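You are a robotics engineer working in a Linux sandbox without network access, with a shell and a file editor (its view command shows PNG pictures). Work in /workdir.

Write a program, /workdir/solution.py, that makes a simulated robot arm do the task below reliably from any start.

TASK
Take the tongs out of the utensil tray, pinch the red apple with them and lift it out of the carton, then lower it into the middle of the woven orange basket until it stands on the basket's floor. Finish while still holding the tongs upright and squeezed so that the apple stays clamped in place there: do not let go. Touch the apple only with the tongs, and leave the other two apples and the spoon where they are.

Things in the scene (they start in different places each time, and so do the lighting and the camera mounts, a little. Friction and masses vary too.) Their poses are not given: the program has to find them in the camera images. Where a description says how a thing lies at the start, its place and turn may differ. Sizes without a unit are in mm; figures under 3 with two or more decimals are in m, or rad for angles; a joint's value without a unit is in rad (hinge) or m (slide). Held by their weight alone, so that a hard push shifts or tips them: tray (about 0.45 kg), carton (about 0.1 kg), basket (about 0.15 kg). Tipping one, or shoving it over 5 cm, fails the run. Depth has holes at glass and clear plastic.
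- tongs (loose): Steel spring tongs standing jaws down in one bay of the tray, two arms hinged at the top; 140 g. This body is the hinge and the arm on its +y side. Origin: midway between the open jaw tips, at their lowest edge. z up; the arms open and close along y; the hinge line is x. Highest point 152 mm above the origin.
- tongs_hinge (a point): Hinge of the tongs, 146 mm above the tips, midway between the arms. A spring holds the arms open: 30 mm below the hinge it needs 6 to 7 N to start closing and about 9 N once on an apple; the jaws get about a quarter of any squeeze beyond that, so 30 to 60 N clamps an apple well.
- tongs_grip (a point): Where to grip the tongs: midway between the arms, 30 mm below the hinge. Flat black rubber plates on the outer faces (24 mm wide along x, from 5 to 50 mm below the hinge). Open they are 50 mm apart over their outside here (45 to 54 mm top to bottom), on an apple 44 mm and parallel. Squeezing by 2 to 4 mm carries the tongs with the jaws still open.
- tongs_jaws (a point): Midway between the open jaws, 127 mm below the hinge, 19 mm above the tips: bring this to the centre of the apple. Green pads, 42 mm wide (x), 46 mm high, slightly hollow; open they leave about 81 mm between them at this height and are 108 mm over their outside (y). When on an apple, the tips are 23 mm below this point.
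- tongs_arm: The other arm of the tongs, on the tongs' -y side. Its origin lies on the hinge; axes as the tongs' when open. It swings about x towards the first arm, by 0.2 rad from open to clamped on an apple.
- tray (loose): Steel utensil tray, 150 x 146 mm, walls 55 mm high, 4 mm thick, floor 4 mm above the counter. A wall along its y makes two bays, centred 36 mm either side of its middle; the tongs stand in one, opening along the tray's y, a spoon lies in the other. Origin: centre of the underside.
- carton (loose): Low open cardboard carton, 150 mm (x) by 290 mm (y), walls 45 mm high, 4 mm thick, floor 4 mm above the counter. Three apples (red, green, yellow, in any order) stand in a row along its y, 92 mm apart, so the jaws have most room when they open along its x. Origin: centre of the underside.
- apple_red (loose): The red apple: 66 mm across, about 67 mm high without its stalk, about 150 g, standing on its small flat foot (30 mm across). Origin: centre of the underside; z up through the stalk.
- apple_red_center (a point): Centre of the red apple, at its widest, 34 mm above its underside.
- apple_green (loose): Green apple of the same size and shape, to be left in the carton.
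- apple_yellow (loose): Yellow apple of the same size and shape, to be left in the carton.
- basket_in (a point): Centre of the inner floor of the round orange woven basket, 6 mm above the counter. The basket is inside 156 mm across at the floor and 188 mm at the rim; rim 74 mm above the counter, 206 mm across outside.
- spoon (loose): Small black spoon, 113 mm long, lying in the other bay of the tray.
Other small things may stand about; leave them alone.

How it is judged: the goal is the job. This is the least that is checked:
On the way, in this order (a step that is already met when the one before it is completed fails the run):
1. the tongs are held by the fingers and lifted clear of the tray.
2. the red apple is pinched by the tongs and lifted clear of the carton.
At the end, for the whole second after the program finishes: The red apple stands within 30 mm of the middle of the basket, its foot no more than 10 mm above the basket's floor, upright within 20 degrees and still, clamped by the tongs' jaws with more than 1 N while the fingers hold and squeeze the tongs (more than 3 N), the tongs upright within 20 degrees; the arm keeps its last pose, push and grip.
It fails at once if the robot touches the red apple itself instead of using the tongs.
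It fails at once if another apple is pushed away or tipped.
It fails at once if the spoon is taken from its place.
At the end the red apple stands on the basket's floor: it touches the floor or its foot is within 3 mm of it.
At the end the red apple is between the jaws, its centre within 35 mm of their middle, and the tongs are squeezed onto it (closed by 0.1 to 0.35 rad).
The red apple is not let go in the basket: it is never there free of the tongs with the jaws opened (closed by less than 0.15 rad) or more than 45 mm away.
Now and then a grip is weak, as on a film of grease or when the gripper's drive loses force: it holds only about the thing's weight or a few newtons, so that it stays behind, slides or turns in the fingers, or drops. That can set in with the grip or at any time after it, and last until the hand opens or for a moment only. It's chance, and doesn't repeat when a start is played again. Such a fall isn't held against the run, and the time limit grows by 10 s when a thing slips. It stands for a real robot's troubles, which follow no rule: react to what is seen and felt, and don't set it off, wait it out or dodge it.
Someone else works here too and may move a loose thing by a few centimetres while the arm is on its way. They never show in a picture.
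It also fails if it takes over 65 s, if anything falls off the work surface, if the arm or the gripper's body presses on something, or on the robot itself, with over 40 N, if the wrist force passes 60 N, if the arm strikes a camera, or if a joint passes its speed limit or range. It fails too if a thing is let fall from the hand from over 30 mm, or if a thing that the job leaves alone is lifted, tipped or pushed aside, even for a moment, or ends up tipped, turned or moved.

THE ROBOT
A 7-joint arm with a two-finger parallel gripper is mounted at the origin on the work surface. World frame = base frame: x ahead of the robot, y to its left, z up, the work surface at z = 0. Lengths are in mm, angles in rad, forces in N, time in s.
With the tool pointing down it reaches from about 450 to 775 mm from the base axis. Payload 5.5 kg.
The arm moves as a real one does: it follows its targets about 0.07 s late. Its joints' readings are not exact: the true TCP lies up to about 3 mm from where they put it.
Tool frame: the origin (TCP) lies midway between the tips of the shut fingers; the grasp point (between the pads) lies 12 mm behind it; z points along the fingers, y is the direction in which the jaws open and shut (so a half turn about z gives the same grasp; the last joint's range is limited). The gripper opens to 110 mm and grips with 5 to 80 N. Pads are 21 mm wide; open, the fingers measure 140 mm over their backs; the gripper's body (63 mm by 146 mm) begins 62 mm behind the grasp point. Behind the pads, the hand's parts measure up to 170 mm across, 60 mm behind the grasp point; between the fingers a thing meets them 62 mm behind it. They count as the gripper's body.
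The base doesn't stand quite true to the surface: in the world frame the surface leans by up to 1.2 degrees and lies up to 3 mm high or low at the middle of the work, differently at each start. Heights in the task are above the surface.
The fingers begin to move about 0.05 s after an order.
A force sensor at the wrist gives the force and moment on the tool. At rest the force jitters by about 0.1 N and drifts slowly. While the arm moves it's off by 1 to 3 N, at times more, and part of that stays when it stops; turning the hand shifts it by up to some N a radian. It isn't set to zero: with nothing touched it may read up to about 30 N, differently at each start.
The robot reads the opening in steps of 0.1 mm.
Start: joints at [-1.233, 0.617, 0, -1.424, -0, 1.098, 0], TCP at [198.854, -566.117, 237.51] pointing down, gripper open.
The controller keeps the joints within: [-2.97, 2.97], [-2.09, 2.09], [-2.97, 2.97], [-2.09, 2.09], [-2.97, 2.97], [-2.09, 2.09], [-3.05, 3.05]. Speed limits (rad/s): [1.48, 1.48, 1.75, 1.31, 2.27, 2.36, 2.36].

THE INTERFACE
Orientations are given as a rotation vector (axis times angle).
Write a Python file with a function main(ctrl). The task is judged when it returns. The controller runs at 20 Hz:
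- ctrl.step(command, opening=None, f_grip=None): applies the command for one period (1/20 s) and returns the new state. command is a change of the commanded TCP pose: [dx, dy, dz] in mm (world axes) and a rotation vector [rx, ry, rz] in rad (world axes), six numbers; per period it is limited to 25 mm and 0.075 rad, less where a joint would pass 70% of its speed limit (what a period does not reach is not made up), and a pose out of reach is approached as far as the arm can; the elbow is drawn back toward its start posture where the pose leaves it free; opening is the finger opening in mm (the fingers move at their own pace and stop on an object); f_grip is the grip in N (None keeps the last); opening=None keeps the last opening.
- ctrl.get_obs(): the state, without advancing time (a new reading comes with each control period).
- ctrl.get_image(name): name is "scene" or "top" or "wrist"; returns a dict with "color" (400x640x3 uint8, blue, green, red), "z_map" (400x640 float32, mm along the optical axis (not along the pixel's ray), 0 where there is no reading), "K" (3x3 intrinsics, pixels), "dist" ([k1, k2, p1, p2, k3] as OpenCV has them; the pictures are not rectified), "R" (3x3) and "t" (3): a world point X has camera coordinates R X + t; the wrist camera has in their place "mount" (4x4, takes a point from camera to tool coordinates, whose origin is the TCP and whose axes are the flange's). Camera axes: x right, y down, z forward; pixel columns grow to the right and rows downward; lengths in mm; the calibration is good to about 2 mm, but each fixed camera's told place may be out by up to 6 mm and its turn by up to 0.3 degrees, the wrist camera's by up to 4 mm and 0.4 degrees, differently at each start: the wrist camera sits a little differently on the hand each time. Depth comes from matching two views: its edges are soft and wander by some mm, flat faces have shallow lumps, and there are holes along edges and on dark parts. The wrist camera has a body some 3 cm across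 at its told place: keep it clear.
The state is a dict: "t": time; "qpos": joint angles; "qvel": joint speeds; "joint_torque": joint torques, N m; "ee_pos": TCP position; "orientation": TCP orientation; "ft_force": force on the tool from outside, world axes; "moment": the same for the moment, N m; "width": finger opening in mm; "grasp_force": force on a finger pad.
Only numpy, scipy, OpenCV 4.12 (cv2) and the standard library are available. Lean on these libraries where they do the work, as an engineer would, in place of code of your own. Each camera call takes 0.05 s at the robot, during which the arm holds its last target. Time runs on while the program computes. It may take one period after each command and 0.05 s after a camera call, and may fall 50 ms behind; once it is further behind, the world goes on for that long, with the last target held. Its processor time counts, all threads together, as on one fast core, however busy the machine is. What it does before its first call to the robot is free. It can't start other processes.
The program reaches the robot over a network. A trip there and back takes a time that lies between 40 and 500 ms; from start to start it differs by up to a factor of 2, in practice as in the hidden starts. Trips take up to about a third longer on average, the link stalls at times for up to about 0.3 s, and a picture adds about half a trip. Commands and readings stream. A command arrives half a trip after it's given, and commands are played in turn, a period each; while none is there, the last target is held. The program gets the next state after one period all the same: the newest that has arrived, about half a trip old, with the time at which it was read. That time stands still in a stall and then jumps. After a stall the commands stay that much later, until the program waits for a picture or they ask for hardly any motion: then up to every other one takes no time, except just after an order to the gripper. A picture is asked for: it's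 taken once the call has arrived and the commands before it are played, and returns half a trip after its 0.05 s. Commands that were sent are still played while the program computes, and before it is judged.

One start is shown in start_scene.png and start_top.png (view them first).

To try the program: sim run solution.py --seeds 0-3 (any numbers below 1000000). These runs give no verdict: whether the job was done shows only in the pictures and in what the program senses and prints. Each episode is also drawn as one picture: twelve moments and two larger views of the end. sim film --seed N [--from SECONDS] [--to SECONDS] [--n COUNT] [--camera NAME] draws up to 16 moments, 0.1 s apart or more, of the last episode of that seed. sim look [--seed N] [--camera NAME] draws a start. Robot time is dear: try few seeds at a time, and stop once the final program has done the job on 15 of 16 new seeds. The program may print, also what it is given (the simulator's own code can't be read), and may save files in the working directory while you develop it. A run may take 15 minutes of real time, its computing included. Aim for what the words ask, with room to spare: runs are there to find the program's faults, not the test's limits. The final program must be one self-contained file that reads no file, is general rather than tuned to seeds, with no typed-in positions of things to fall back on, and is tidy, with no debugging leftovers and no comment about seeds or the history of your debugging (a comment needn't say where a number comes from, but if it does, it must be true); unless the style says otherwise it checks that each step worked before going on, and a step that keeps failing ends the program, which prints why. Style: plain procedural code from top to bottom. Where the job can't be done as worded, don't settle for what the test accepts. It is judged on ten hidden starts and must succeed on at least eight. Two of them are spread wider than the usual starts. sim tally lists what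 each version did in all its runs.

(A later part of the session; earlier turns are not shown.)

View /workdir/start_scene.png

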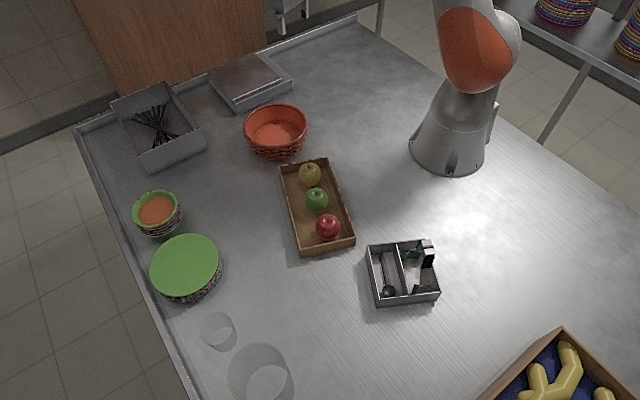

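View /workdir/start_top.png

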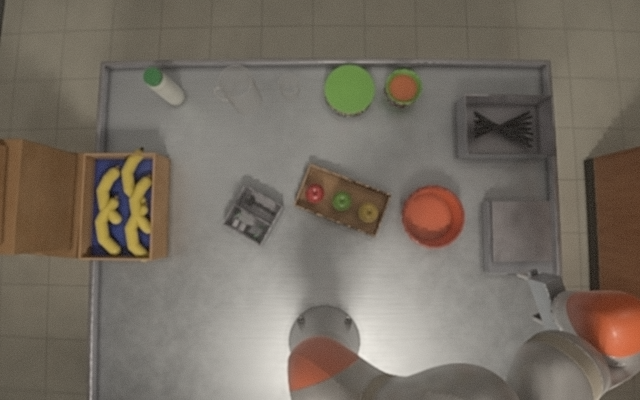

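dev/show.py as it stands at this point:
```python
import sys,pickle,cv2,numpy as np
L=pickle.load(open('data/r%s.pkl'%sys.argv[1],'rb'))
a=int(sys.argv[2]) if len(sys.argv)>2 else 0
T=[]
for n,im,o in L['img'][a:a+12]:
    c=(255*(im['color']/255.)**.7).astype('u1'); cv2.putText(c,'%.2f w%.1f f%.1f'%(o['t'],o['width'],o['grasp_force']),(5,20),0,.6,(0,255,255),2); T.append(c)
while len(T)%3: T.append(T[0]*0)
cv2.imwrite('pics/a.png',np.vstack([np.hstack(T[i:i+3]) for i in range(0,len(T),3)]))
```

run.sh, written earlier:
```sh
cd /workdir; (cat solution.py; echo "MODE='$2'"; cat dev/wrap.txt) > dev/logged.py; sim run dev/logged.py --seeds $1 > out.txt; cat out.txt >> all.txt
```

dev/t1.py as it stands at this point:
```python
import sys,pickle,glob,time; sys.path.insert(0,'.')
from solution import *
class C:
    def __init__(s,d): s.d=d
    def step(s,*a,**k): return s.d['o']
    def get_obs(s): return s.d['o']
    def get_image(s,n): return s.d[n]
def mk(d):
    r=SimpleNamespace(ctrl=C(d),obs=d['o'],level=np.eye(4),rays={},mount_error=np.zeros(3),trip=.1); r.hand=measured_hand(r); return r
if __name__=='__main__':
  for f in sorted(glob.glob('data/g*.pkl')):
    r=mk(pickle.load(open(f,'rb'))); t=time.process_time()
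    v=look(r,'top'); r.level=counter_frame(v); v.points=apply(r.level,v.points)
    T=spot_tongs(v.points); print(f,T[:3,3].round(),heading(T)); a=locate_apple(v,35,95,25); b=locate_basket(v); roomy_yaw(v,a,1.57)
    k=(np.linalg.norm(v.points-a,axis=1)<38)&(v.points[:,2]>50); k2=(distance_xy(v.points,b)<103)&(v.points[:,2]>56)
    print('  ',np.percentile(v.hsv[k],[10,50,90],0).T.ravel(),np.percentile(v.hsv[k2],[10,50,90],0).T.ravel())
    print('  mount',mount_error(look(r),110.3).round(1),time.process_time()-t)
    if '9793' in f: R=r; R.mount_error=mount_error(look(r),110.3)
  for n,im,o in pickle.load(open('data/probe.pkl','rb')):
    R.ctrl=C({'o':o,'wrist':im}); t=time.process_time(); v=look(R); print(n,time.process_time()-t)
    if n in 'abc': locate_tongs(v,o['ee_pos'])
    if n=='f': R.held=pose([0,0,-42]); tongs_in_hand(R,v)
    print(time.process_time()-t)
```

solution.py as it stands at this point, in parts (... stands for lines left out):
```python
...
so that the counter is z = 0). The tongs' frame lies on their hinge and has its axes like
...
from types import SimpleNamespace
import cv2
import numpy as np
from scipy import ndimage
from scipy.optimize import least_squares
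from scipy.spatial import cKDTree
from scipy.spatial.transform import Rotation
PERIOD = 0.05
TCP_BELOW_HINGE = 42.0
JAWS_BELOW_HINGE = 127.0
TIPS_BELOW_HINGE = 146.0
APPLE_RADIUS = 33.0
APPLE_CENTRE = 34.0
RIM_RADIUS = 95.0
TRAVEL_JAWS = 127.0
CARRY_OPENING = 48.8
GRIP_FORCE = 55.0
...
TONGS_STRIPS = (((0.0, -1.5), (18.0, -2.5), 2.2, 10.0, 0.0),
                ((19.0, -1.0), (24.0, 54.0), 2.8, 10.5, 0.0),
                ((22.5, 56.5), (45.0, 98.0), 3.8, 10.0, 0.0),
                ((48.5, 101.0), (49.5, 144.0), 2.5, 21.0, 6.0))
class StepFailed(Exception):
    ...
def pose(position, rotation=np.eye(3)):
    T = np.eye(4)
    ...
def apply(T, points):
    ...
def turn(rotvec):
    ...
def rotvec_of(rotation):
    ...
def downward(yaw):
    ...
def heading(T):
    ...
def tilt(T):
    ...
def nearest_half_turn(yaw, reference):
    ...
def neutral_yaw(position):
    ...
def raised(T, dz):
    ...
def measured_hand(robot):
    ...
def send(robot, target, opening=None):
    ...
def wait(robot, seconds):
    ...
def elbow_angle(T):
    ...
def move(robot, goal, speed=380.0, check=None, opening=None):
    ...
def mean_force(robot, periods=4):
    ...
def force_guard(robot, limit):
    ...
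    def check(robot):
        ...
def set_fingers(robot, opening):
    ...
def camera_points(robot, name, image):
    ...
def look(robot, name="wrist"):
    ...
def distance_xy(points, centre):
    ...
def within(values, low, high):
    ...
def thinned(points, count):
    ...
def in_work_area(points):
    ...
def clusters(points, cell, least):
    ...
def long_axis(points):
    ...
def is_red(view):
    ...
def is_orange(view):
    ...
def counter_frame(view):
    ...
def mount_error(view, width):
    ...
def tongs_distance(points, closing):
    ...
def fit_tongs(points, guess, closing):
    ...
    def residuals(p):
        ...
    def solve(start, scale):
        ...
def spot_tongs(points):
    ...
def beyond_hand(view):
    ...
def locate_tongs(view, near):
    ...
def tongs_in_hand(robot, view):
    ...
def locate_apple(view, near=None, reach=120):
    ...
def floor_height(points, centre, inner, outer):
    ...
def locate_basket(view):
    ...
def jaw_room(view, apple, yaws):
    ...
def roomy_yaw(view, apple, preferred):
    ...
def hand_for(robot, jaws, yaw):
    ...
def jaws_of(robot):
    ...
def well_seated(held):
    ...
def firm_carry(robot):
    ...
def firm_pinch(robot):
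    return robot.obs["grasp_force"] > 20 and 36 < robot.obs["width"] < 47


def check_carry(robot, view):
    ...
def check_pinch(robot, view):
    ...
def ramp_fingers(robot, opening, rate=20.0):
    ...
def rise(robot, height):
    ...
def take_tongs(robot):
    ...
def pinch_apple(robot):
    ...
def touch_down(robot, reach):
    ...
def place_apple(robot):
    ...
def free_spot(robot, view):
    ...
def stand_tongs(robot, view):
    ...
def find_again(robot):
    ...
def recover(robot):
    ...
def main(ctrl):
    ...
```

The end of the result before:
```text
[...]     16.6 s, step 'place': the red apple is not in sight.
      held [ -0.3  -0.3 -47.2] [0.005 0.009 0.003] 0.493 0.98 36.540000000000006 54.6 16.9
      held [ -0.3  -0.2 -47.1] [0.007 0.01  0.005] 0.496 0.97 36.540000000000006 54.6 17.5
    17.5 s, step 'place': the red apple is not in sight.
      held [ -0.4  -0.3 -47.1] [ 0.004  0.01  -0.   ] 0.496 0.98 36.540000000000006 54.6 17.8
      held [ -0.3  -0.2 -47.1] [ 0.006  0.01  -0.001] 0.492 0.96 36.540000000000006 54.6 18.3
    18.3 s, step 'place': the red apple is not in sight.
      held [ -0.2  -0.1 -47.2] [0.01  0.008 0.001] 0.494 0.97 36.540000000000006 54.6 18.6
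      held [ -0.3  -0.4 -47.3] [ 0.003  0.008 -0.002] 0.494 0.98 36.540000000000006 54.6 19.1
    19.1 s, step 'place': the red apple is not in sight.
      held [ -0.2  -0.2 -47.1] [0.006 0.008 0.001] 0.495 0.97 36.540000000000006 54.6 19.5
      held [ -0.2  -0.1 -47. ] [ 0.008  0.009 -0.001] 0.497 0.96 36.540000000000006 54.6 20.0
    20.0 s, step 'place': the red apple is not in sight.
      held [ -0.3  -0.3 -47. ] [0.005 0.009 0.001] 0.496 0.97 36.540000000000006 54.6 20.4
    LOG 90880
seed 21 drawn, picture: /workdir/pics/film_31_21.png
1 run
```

```bash
cd /workdir; sed -i 's/and 36 < robot.obs\["width"\] < 47/and 40.5 < robot.obs["width"] < 47/' solution.py
for m in "22-23 dropapple" "24-25 droptongs" "26-26 dropboth" "27-27 droptray"; do sh dev/run.sh $m; grep -v -e '  ' out.txt; grep -e '^    [A-Z0-9]' -e peaks out.txt; done
```

```text
seed 22: ran (32.74 s, 0.82 s of it while the program computed)
seed 23: ran (25.43 s, 0.82 s of it while the program computed)
seed 22 drawn, picture: /workdir/pics/film_33_22.png
seed 23 drawn, picture: /workdir/pics/film_33_23.png
2 run
  peaks (forces smoothed over 0.04 s; joint_speed as a share of its limit): {'wrist_N': 60.74, 'joint_speed': 0.5}
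    INJECT dropapple 20.35
    22.3 s, step 'place': the red apple is not in sight.
    32.2 s, step 'pinch': ran into something on the way down.
    Giving up: ran into something on the way down
    LOG 18271
  peaks (forces smoothed over 0.04 s; joint_speed as a share of its limit): {'wrist_N': 9.33, 'joint_speed': 0.5}; upsets: ['basket was moved 27 mm at 14.9 s']
    INJECT dropapple 13.975
    16.0 s, step 'place': the red apple is not in sight.
    19.4 s, step 'pinch': the red apple is not in sight.
    20.4 s, step 'pinch': the red apple is not in sight.
    21.5 s, step 'pinch': the red apple is not in sight.
    22.5 s, step 'pinch': the red apple is not in sight.
    23.5 s, step 'pinch': the red apple is not in sight.
    LOG 73778
seed 24: ran (15.48 s, 0.06 s of it while the program computed)
seed 25: ran (13.25 s, 0.47 s of it while the program computed)
seed 24 drawn, picture: /workdir/pics/film_35_24.png
seed 25 drawn, picture: /workdir/pics/film_35_25.png
2 run
  peaks (forces smoothed over 0.04 s; joint_speed as a share of its limit): {'wrist_N': 8.47, 'joint_speed': 0.37}; upsets: ['basket was moved 35 mm at 2.5 s']
    INJECT droptongs 10.6583
    12.6 s, step 'pinch': the tongs are not in the hand.
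    Giving up: no standing tongs in sight
    LOG 32892
  peaks (forces smoothed over 0.04 s; joint_speed as a share of its limit): {'wrist_N': 10.89, 'joint_speed': 0.33}
    INJECT droptongs 7.425
    9.7 s, step 'pinch': the tongs are not in the hand.
    Giving up: no standing tongs in sight
    LOG 52788
seed 26: ran (31.68 s, 0.64 s of it while the program computed)
seed 26 drawn, picture: /workdir/pics/film_36_26.png
1 run
  peaks (forces smoothed over 0.04 s; joint_speed as a share of its limit): {'wrist_N': 8.99, 'joint_speed': 0.35}
    INJECT dropboth 13.4
    13.9 s, step 'place': the pinch was lost on lifting the apple.
    Done: the apple stands in the basket, clamped in the tongs.
    LOG 75044
seed 27: ran (31.81 s, 0.62 s of it while the program computed)
seed 27 drawn, picture: /workdir/pics/film_37_27.png
1 run
  peaks (forces smoothed over 0.04 s; joint_speed as a share of its limit): {'wrist_N': 8.51, 'joint_speed': 0.37}; upsets: ['basket was moved 32 mm at 2.1 s']
    INJECT droptray 10.2333
    10.7 s, step 'take': the tongs were lost on lifting them.
    Done: the apple stands in the basket, clamped in the tongs.
    LOG 46952
```

```bash
cd /workdir; python3 - <<'E'
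import cv2,numpy as np
ims=[cv2.imread('pics/film_%s.png'%n)[675:] for n in ('31_21','33_22','33_23','35_24','35_25','36_26')]
ims=[cv2.resize(i,None,fx=.8,fy=.8) for i in ims]
cv2.imwrite('pics/b.png',np.vstack([np.hstack(ims[i:i+2]) for i in (0,2,4)]))
E
python3 dev/show.py 18271 8; grep -A45 'seed 22: ran' all.txt | tail -32
```

View /workdir/pics/b.png

View /workdir/pics/a.png

```text
      apple [536.5   7.5  34.9] 0.93 513
      now room 17.734204434674893
      held [ -0.2   0.1 -43.6] [0.005 0.004 0.   ] 0.082 0.97 48.865 5.2 17.9
      apple [536.8   7.5  35. ] 0.95 539
      held [ -0.2  -0.  -44.6] [0.003 0.001 0.002] 0.202 0.98 43.355 55.0 19.1
      apple [536.6   7.3  46.9] 0.93 501
    INJECT dropapple 20.35
      held [ -0.3  -0.6 -48. ] [-0.004  0.008 -0.004] 0.49 0.98 36.394999999999996 54.6 22.3
    22.3 s, step 'place': the red apple is not in sight.
      held [ -0.2  -0.3 -48.1] [ 0.002  0.007 -0.003] 0.487 0.98 36.394999999999996 54.6 23.0
      held [ -0.1   0.2 -47.5] [ 0.006  0.001 -0.   ] 0.121 0.95 48.865 5.2 25.5
      apple [514.6  29.3  31.5] 0.97 594
      now room 0.0
      room 2.52 4.8 4.8
      held [ -0.1   0.1 -47.7] [ 0.005  0.001 -0.004] 0.119 0.95 48.865 5.2 29.8
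      apple [514.6  29.5  31.5] 0.99 529
      now room 0.0
      room 2.52 0.0 0.0
      held [ -0.1   0.2 -47.5] [ 0.005  0.001 -0.002] 0.119 0.96 48.865 5.2 31.3
      apple [514.6  29.7  31.5] 0.99 534
      now room 0.0
    32.2 s, step 'pinch': ran into something on the way down.
      held [  1.1  -2.1 -55.3] [-0.055 -0.004 -0.016] 0.143 0.99 47.125 6.3 32.5
    Giving up: ran into something on the way down
    LOG 18271
seed 23: ran (25.43 s, 0.82 s of it while the program computed)
  peaks (forces smoothed over 0.04 s; joint_speed as a share of its limit): {'wrist_N': 9.33, 'joint_speed': 0.5}; upsets: ['basket was moved 27 mm at 14.9 s']
  printed:
      apple [640.8 -77.2  39.5] 0.93 227
      basket [452.2 341.   93.9] 0.8390411
      room 0.46 18.6 18.6
      tongs [ 467.8 -333.3  148.8] 1.045 0.027 -0.007 0.93
```

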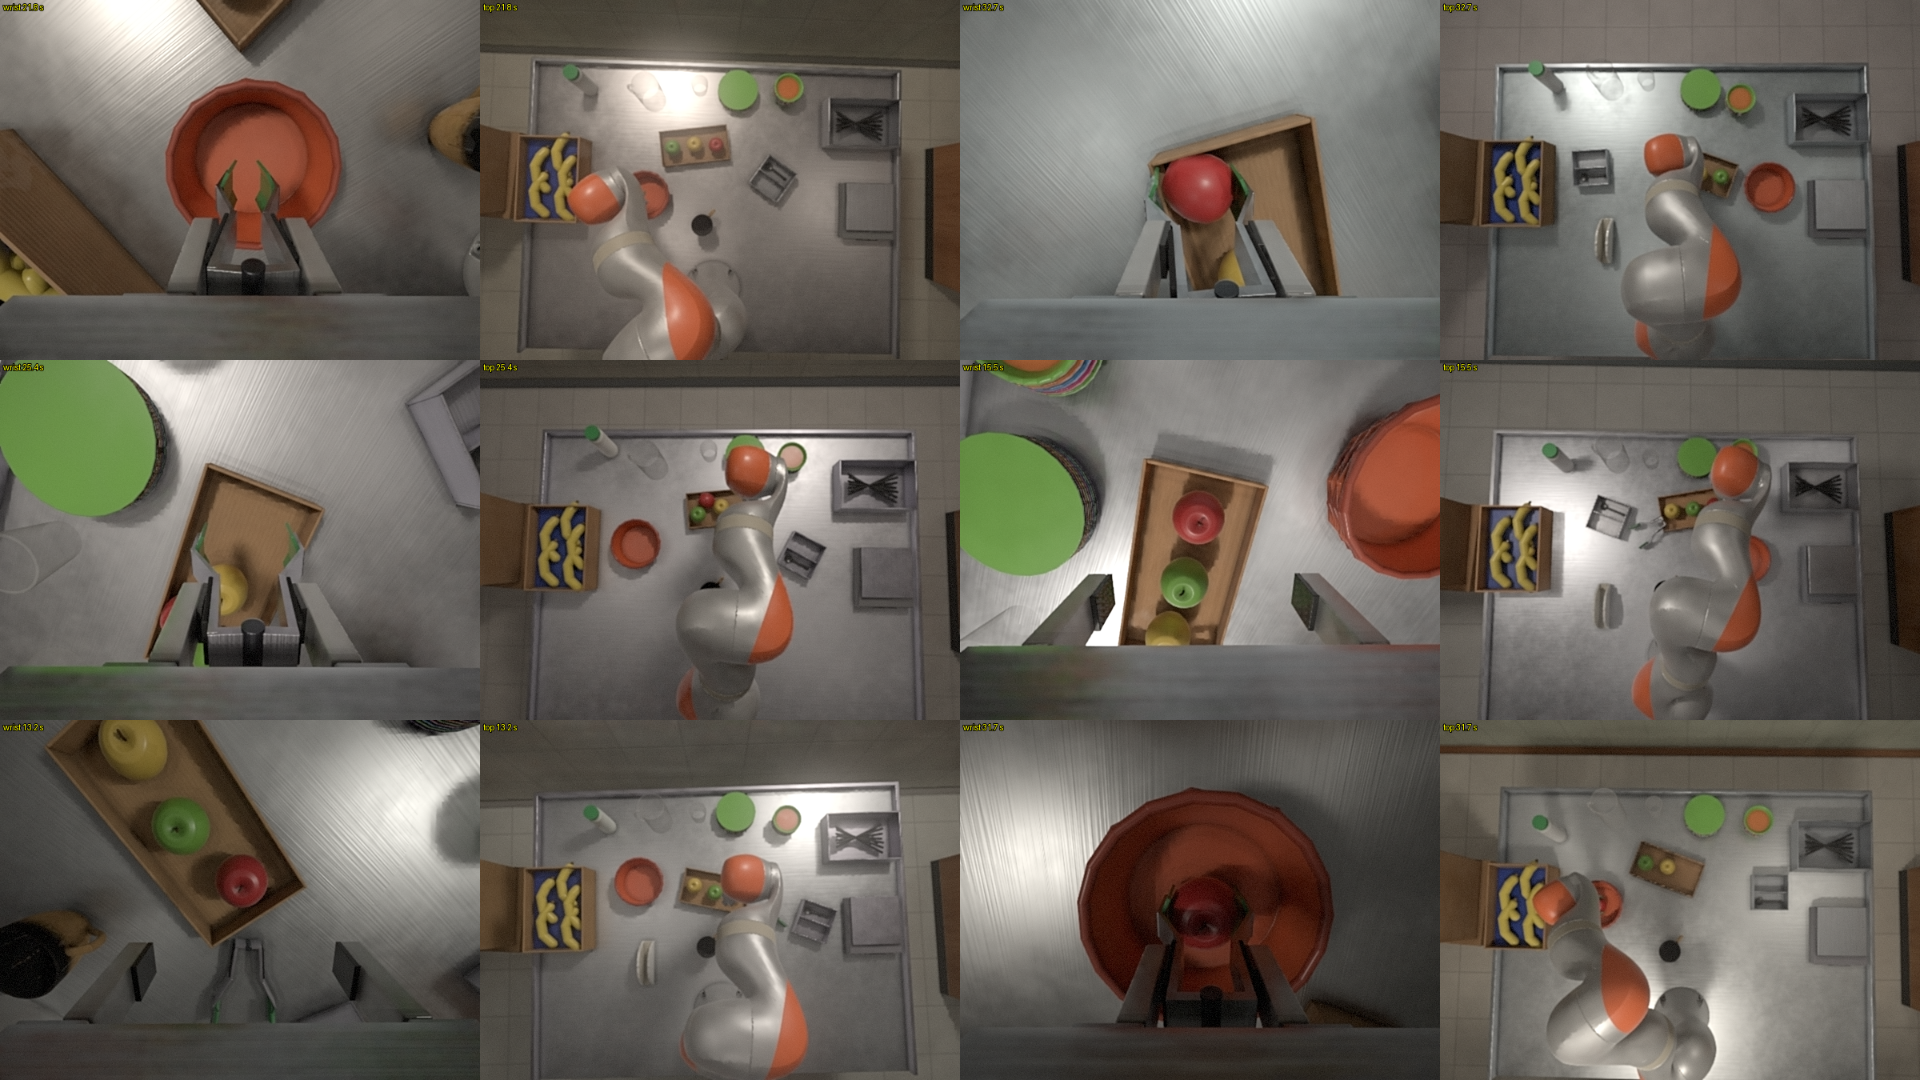

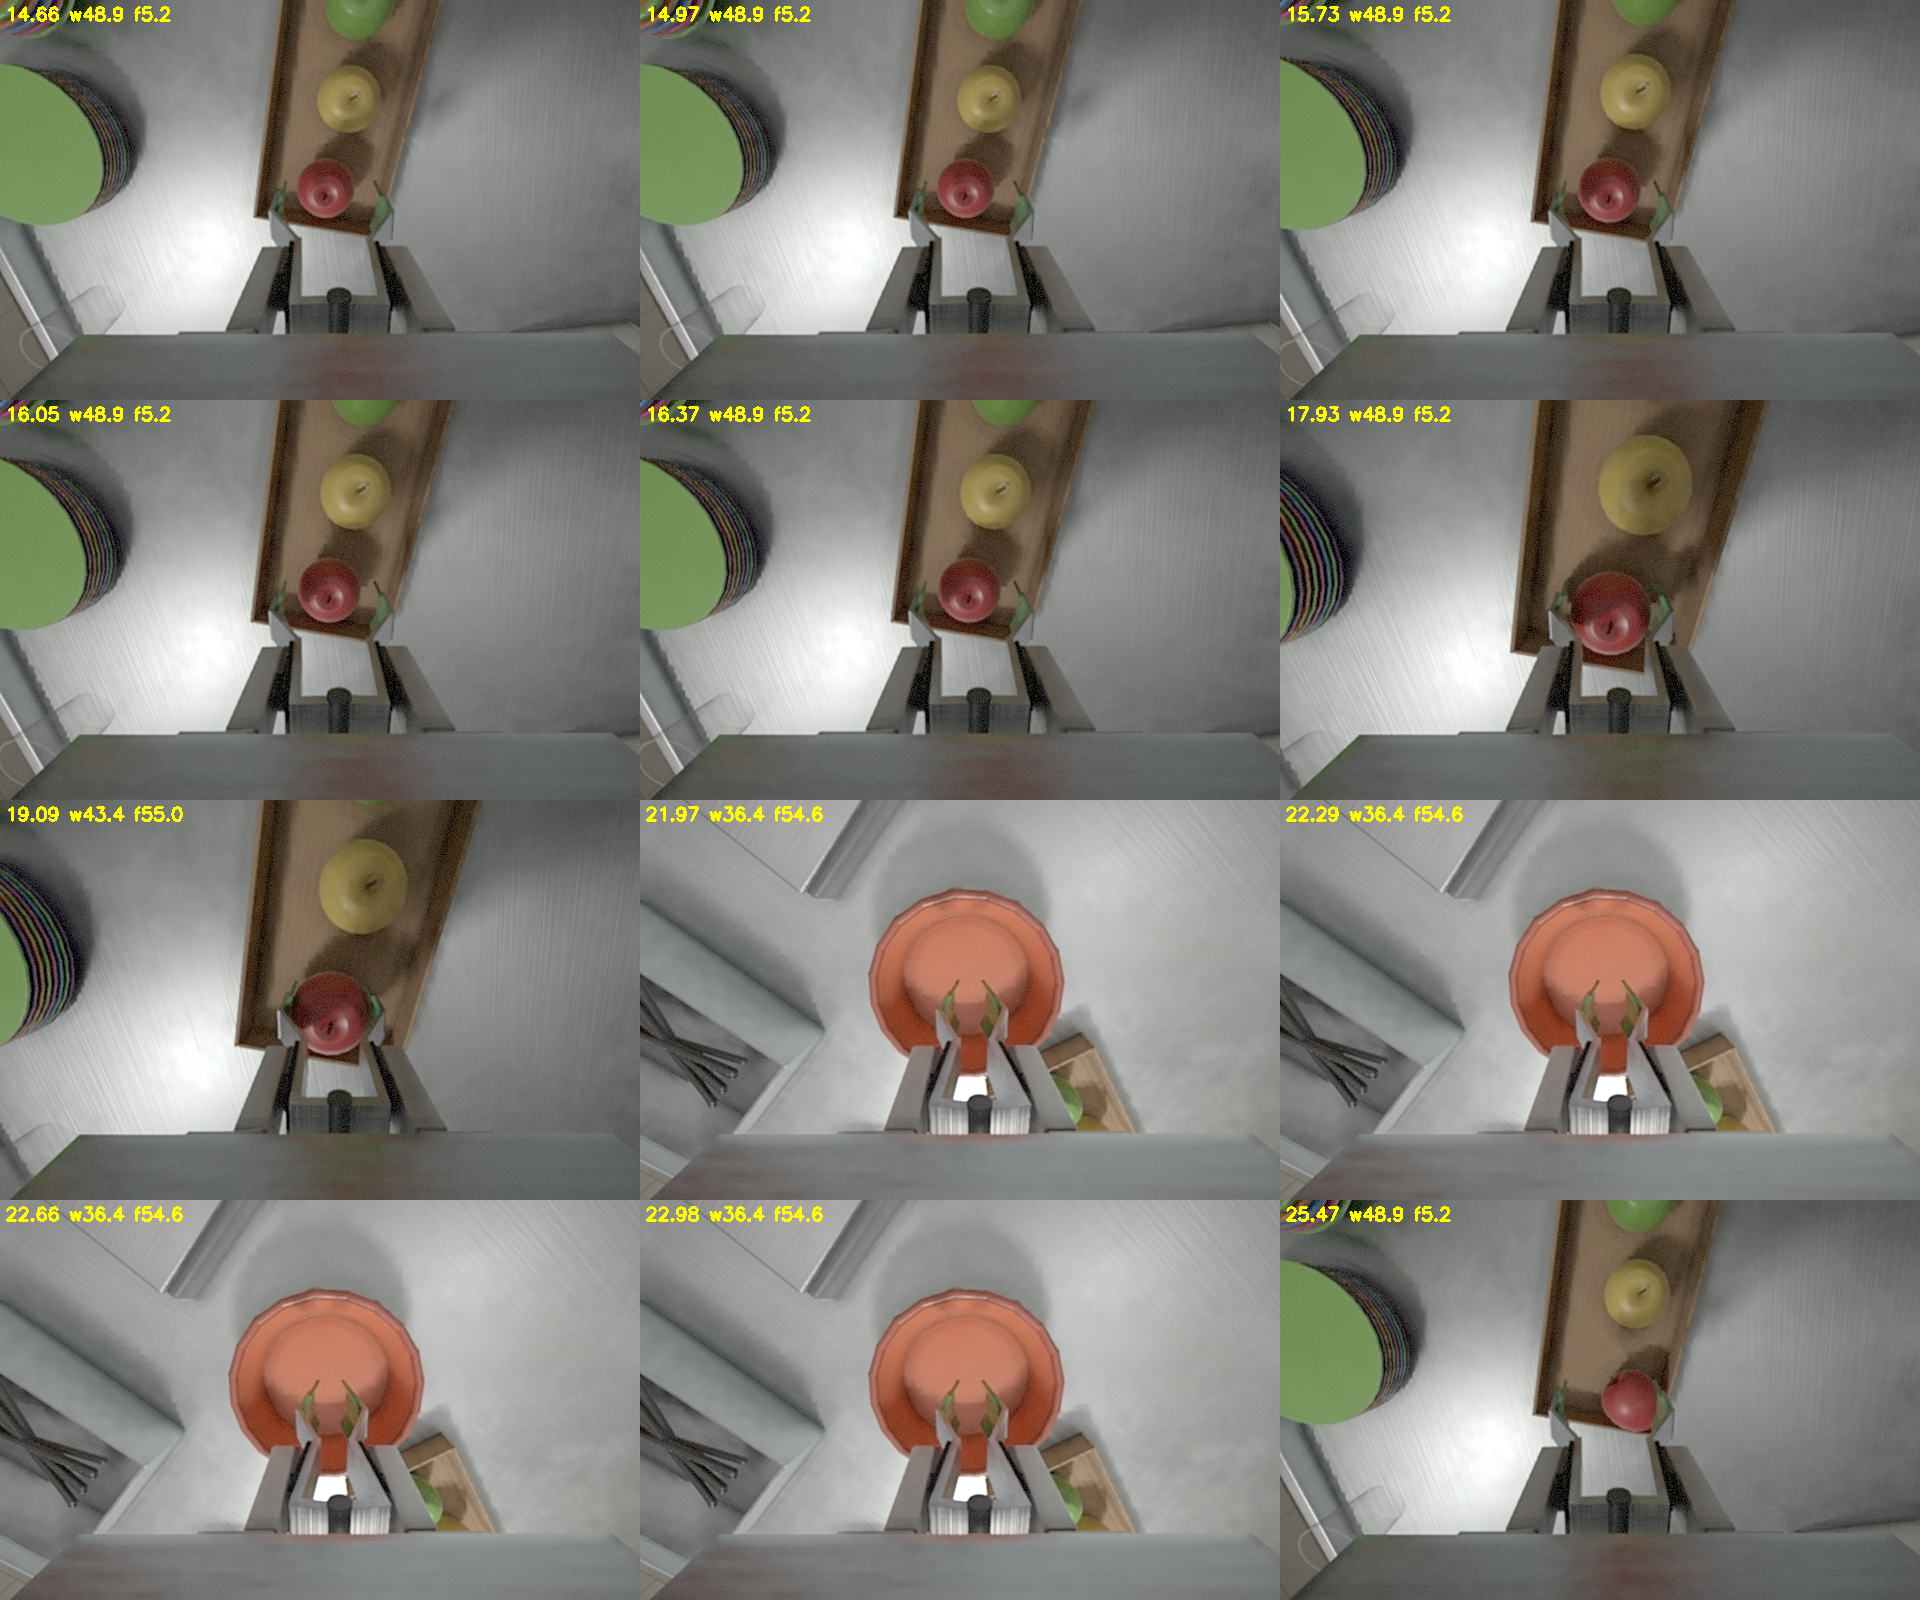

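```bash
cd /workdir; cat > dev/t3.py <<'E'
exec(open('dev/t1.py').read().split("if __name__")[0])
import solution,builtins
solution.print=lambda *a,**k:None
for f in sorted(glob.glob('data/r*.pkl')):
    L=pickle.load(open(f,'rb')); I=L['img']
    r=mk({'top':I[0][1],'o':I[0][2]}); v=look(r,'top'); r.level=counter_frame(v); v.points=apply(r.level,v.points); a0=locate_apple(v); b0=locate_basket(v)
    def lk(i): r.ctrl=C({'wrist':I[i][1],'o':I[i][2]}); return look(r)
    w=[i for i in range(len(I)) if I[i][0]=='wrist']
    v=lk(w[0]); r.mount_error=mount_error(v,110.3); v=lk(w[0]); z=v.points[:,2]; k=abs(z)<16
    out='%s qv %.3f start n%d z%.1f'%(f[5:-4],np.median([abs(o['qvel']).max() for n,im,o in I]),k.sum(),np.median(z[k]))
    i=next(i for i in w if I[i][2]['t']>2.5); z=lk(i).points[:,2]; out+=' tray z%.1f'%np.median(z[abs(z)<16])
    ups=[];hue=None
    for i in w:
        o=I[i][2]
        if o['width']<50 and np.linalg.norm(o['ee_pos'][:2]-a0[:2])<45:
            v=lk(i)
            try:a=locate_apple(v,a0)
            except StepFailed: continue
            d=v.points-(a+[0,0,2.5]); n=np.linalg.norm(d,axis=1)
            if hue is None: hue=np.percentile(v.hsv[(n<36)&(d[:,2]>0)],[10,90],0).T.ravel()
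            k=n<APPLE_RADIUS-3.5; m=d[k].mean(0) if k.any() else np.ones(3); ups.append('%d/%d'%(np.degrees(np.arccos(m[2]/np.linalg.norm(m))),k.sum()))
    v=lk(w[-1]); k=within(distance_xy(v.points,b0),70,110)&within(v.points[:,2],56,85)
    print(out,hue,np.percentile(v.hsv[k],[10,90],0).T.ravel() if k.sum()>3000 else '',ups)
E
python3 dev/t3.py
```

```text
r11660 qv 0.007 start n134940 z1.8 tray z2.2 [  1.   6. 139. 193.  81. 143.] [  5.   7. 127. 204. 101. 174.] ['1/187', '2/205', '1/328']
r18271 qv 0.021 start n136394 z-5.0 tray z-5.9 [  1.   5. 136. 201.  58. 116.]  ['0/171', '1/170', '0/171', '0/218', '1/215', '0/208', '0/309', '0/324', '85/50', '54/0', '54/0', '54/0', '54/0', '54/0', '54/0', '54/0']
r32892 qv 0.010 start n132390 z2.2 tray z2.7 [  1.   5. 139. 180.  88. 150.] [  5.   6. 133. 207.  93. 145.] ['0/198', '0/185']
r36182 qv 0.009 start n128461 z2.2 tray z3.2 [  1.   5. 153. 189.  61. 104.] [  5.   7. 135. 209.  79. 136.] ['1/195', '0/222', '1/359', '1/342']
r46952 qv 0.006 start n135942 z-4.3 tray z0.4 [  1.   4. 148. 177.  91. 165.] [  5.    7.  146.  189.3  56.   90. ] ['1/161', '1/160', '1/160', '1/201', '1/327', '0/300']
r47533 qv 0.005 start n138728 z2.3 tray z-0.7 [  1.   3. 143. 174.  94. 144.] [  5.   7. 132. 197. 104. 161.] ['0/174', '1/201', '1/338', '1/321']
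r49818 qv 0.008 start n139711 z-7.8 tray z-3.2 [  1.    5.  138.4 183.   89.  166. ] [  5.   7. 121. 189. 105. 175.] ['1/163', '0/205', '1/329']
r52788 qv 0.017 start n141102 z1.0 tray z3.8 [  1.    5.  142.9 189.   63.  113. ]  ['1/187', '0/189', '0/169', '1/197', '0/181', '0/184']
r56356 qv 0.003 start n139918 z-2.0 tray z-0.5 [  2.   5. 135. 171.  91. 145.] [  5.   7.  95. 175. 115. 170.] ['1/181', '1/186', '1/217', '1/357', '1/369']
r65159 qv 0.007 start n135189 z-5.1 tray z-2.4 [  1.    6.  131.4 184.   91.  153. ] [  5.   7. 120. 204.  83. 153.] ['0/155', '1/175', '2/321']
r67591 qv 0.010 start n141077 z-2.8 tray z-3.2 [  1.   4. 144. 176. 117. 168.] [  5.   7. 134. 197. 113. 173.] ['1/173', '0/207', '1/302']
r70830 qv 0.007 start n135886 z6.5 tray z6.4 [  2.   5. 151. 193.  41.  80.] [  5.   7. 108. 182.  91. 151.] ['0/167', '1/184', '0/319']
r73046 qv 0.004 start n142065 z-2.0 tray z-1.1 [  2.   6. 125. 160. 105. 163.] [  5.   7. 113. 155. 122. 170.] ['0/181', '0/183', '1/320', '1/330']
r73210 qv 0.012 start n139410 z2.5 tray z-1.1 [  2.   7. 129. 168.  92. 155.] [  5.   7. 107. 170. 111. 171.] ['1/168', '1/192', '1/339']
r73778 qv 0.006 start n141223 z0.5 tray z-0.2 [  1.    4.  151.  182.   97.2 144. ]  ['1/158', '1/184', '0/319', '1/350']
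r7463 qv 0.016 start n125503 z-12.6 tray z-9.6 [  2.   5. 146. 178.  72. 125.] [  5.   6. 106. 153. 115. 164.] ['1/160', '1/155', '1/159', '2/185', '1/339', '1/335']
r75044 qv 0.006 start n141844 z1.7 tray z3.0 [  1.   6. 149. 205.  62.  98.] [  5.   7. 143. 221.  52.  90.] ['0/203', '1/204', '0/335', '0/325', '1/124', '0/320', '1/180', '1/208', '1/325', '0/312']
r76847 qv 0.003 start n140830 z9.3 tray z8.4 [  1.   5. 144. 183.  81. 102.] [  5.   7. 152. 195.  65. 100.] ['1/197', '0/202', '0/319', '0/316']
r87176 qv 0.008 start n143567 z2.1 tray z5.5 [  2.   5. 139. 166. 125. 161.] [  5.   7. 107. 176. 102. 150.] ['1/184', '1/208', '0/347', '0/356']
r8832 qv 0.004 start n142090 z3.3 tray z1.8 [  1.   4. 145. 182. 104. 148.] [  5.   7. 114. 190. 108. 155.] ['1/186', '1/218', '1/343', '1/343', '0/180', '0/230', '1/352', '1/337']
r90022 qv 0.010 start n145200 z-5.0 tray z-4.6 [  1.   5. 134. 187.  84. 149.] [  5.   7. 131. 193.  95. 156.] ['1/157', '1/162', '0/341', '0/318']
r90880 qv 0.006 start n143545 z-1.2 tray z-3.4 [  1.   5. 152. 197.  62. 100.] [  5.   7. 127. 191.  96. 141.] ['1/167', '1/218', '1/345', '0/363', '3/154']
r91271 qv 0.011 start n140554 z-6.2 tray z-5.2 [  2.   5. 127. 163.  84. 142.] [  5.   6. 115. 162. 105. 165.] ['1/190', '0/242', '1/349', '0/350']
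r94693 qv 0.010 start n139721 z0.6 tray z-2.5 [  2.   7. 125. 169.  80. 138.] [  5.   7.  92. 180. 111. 165.] ['0/172', '0/184', '1/223', '0/324', '1/354']
```

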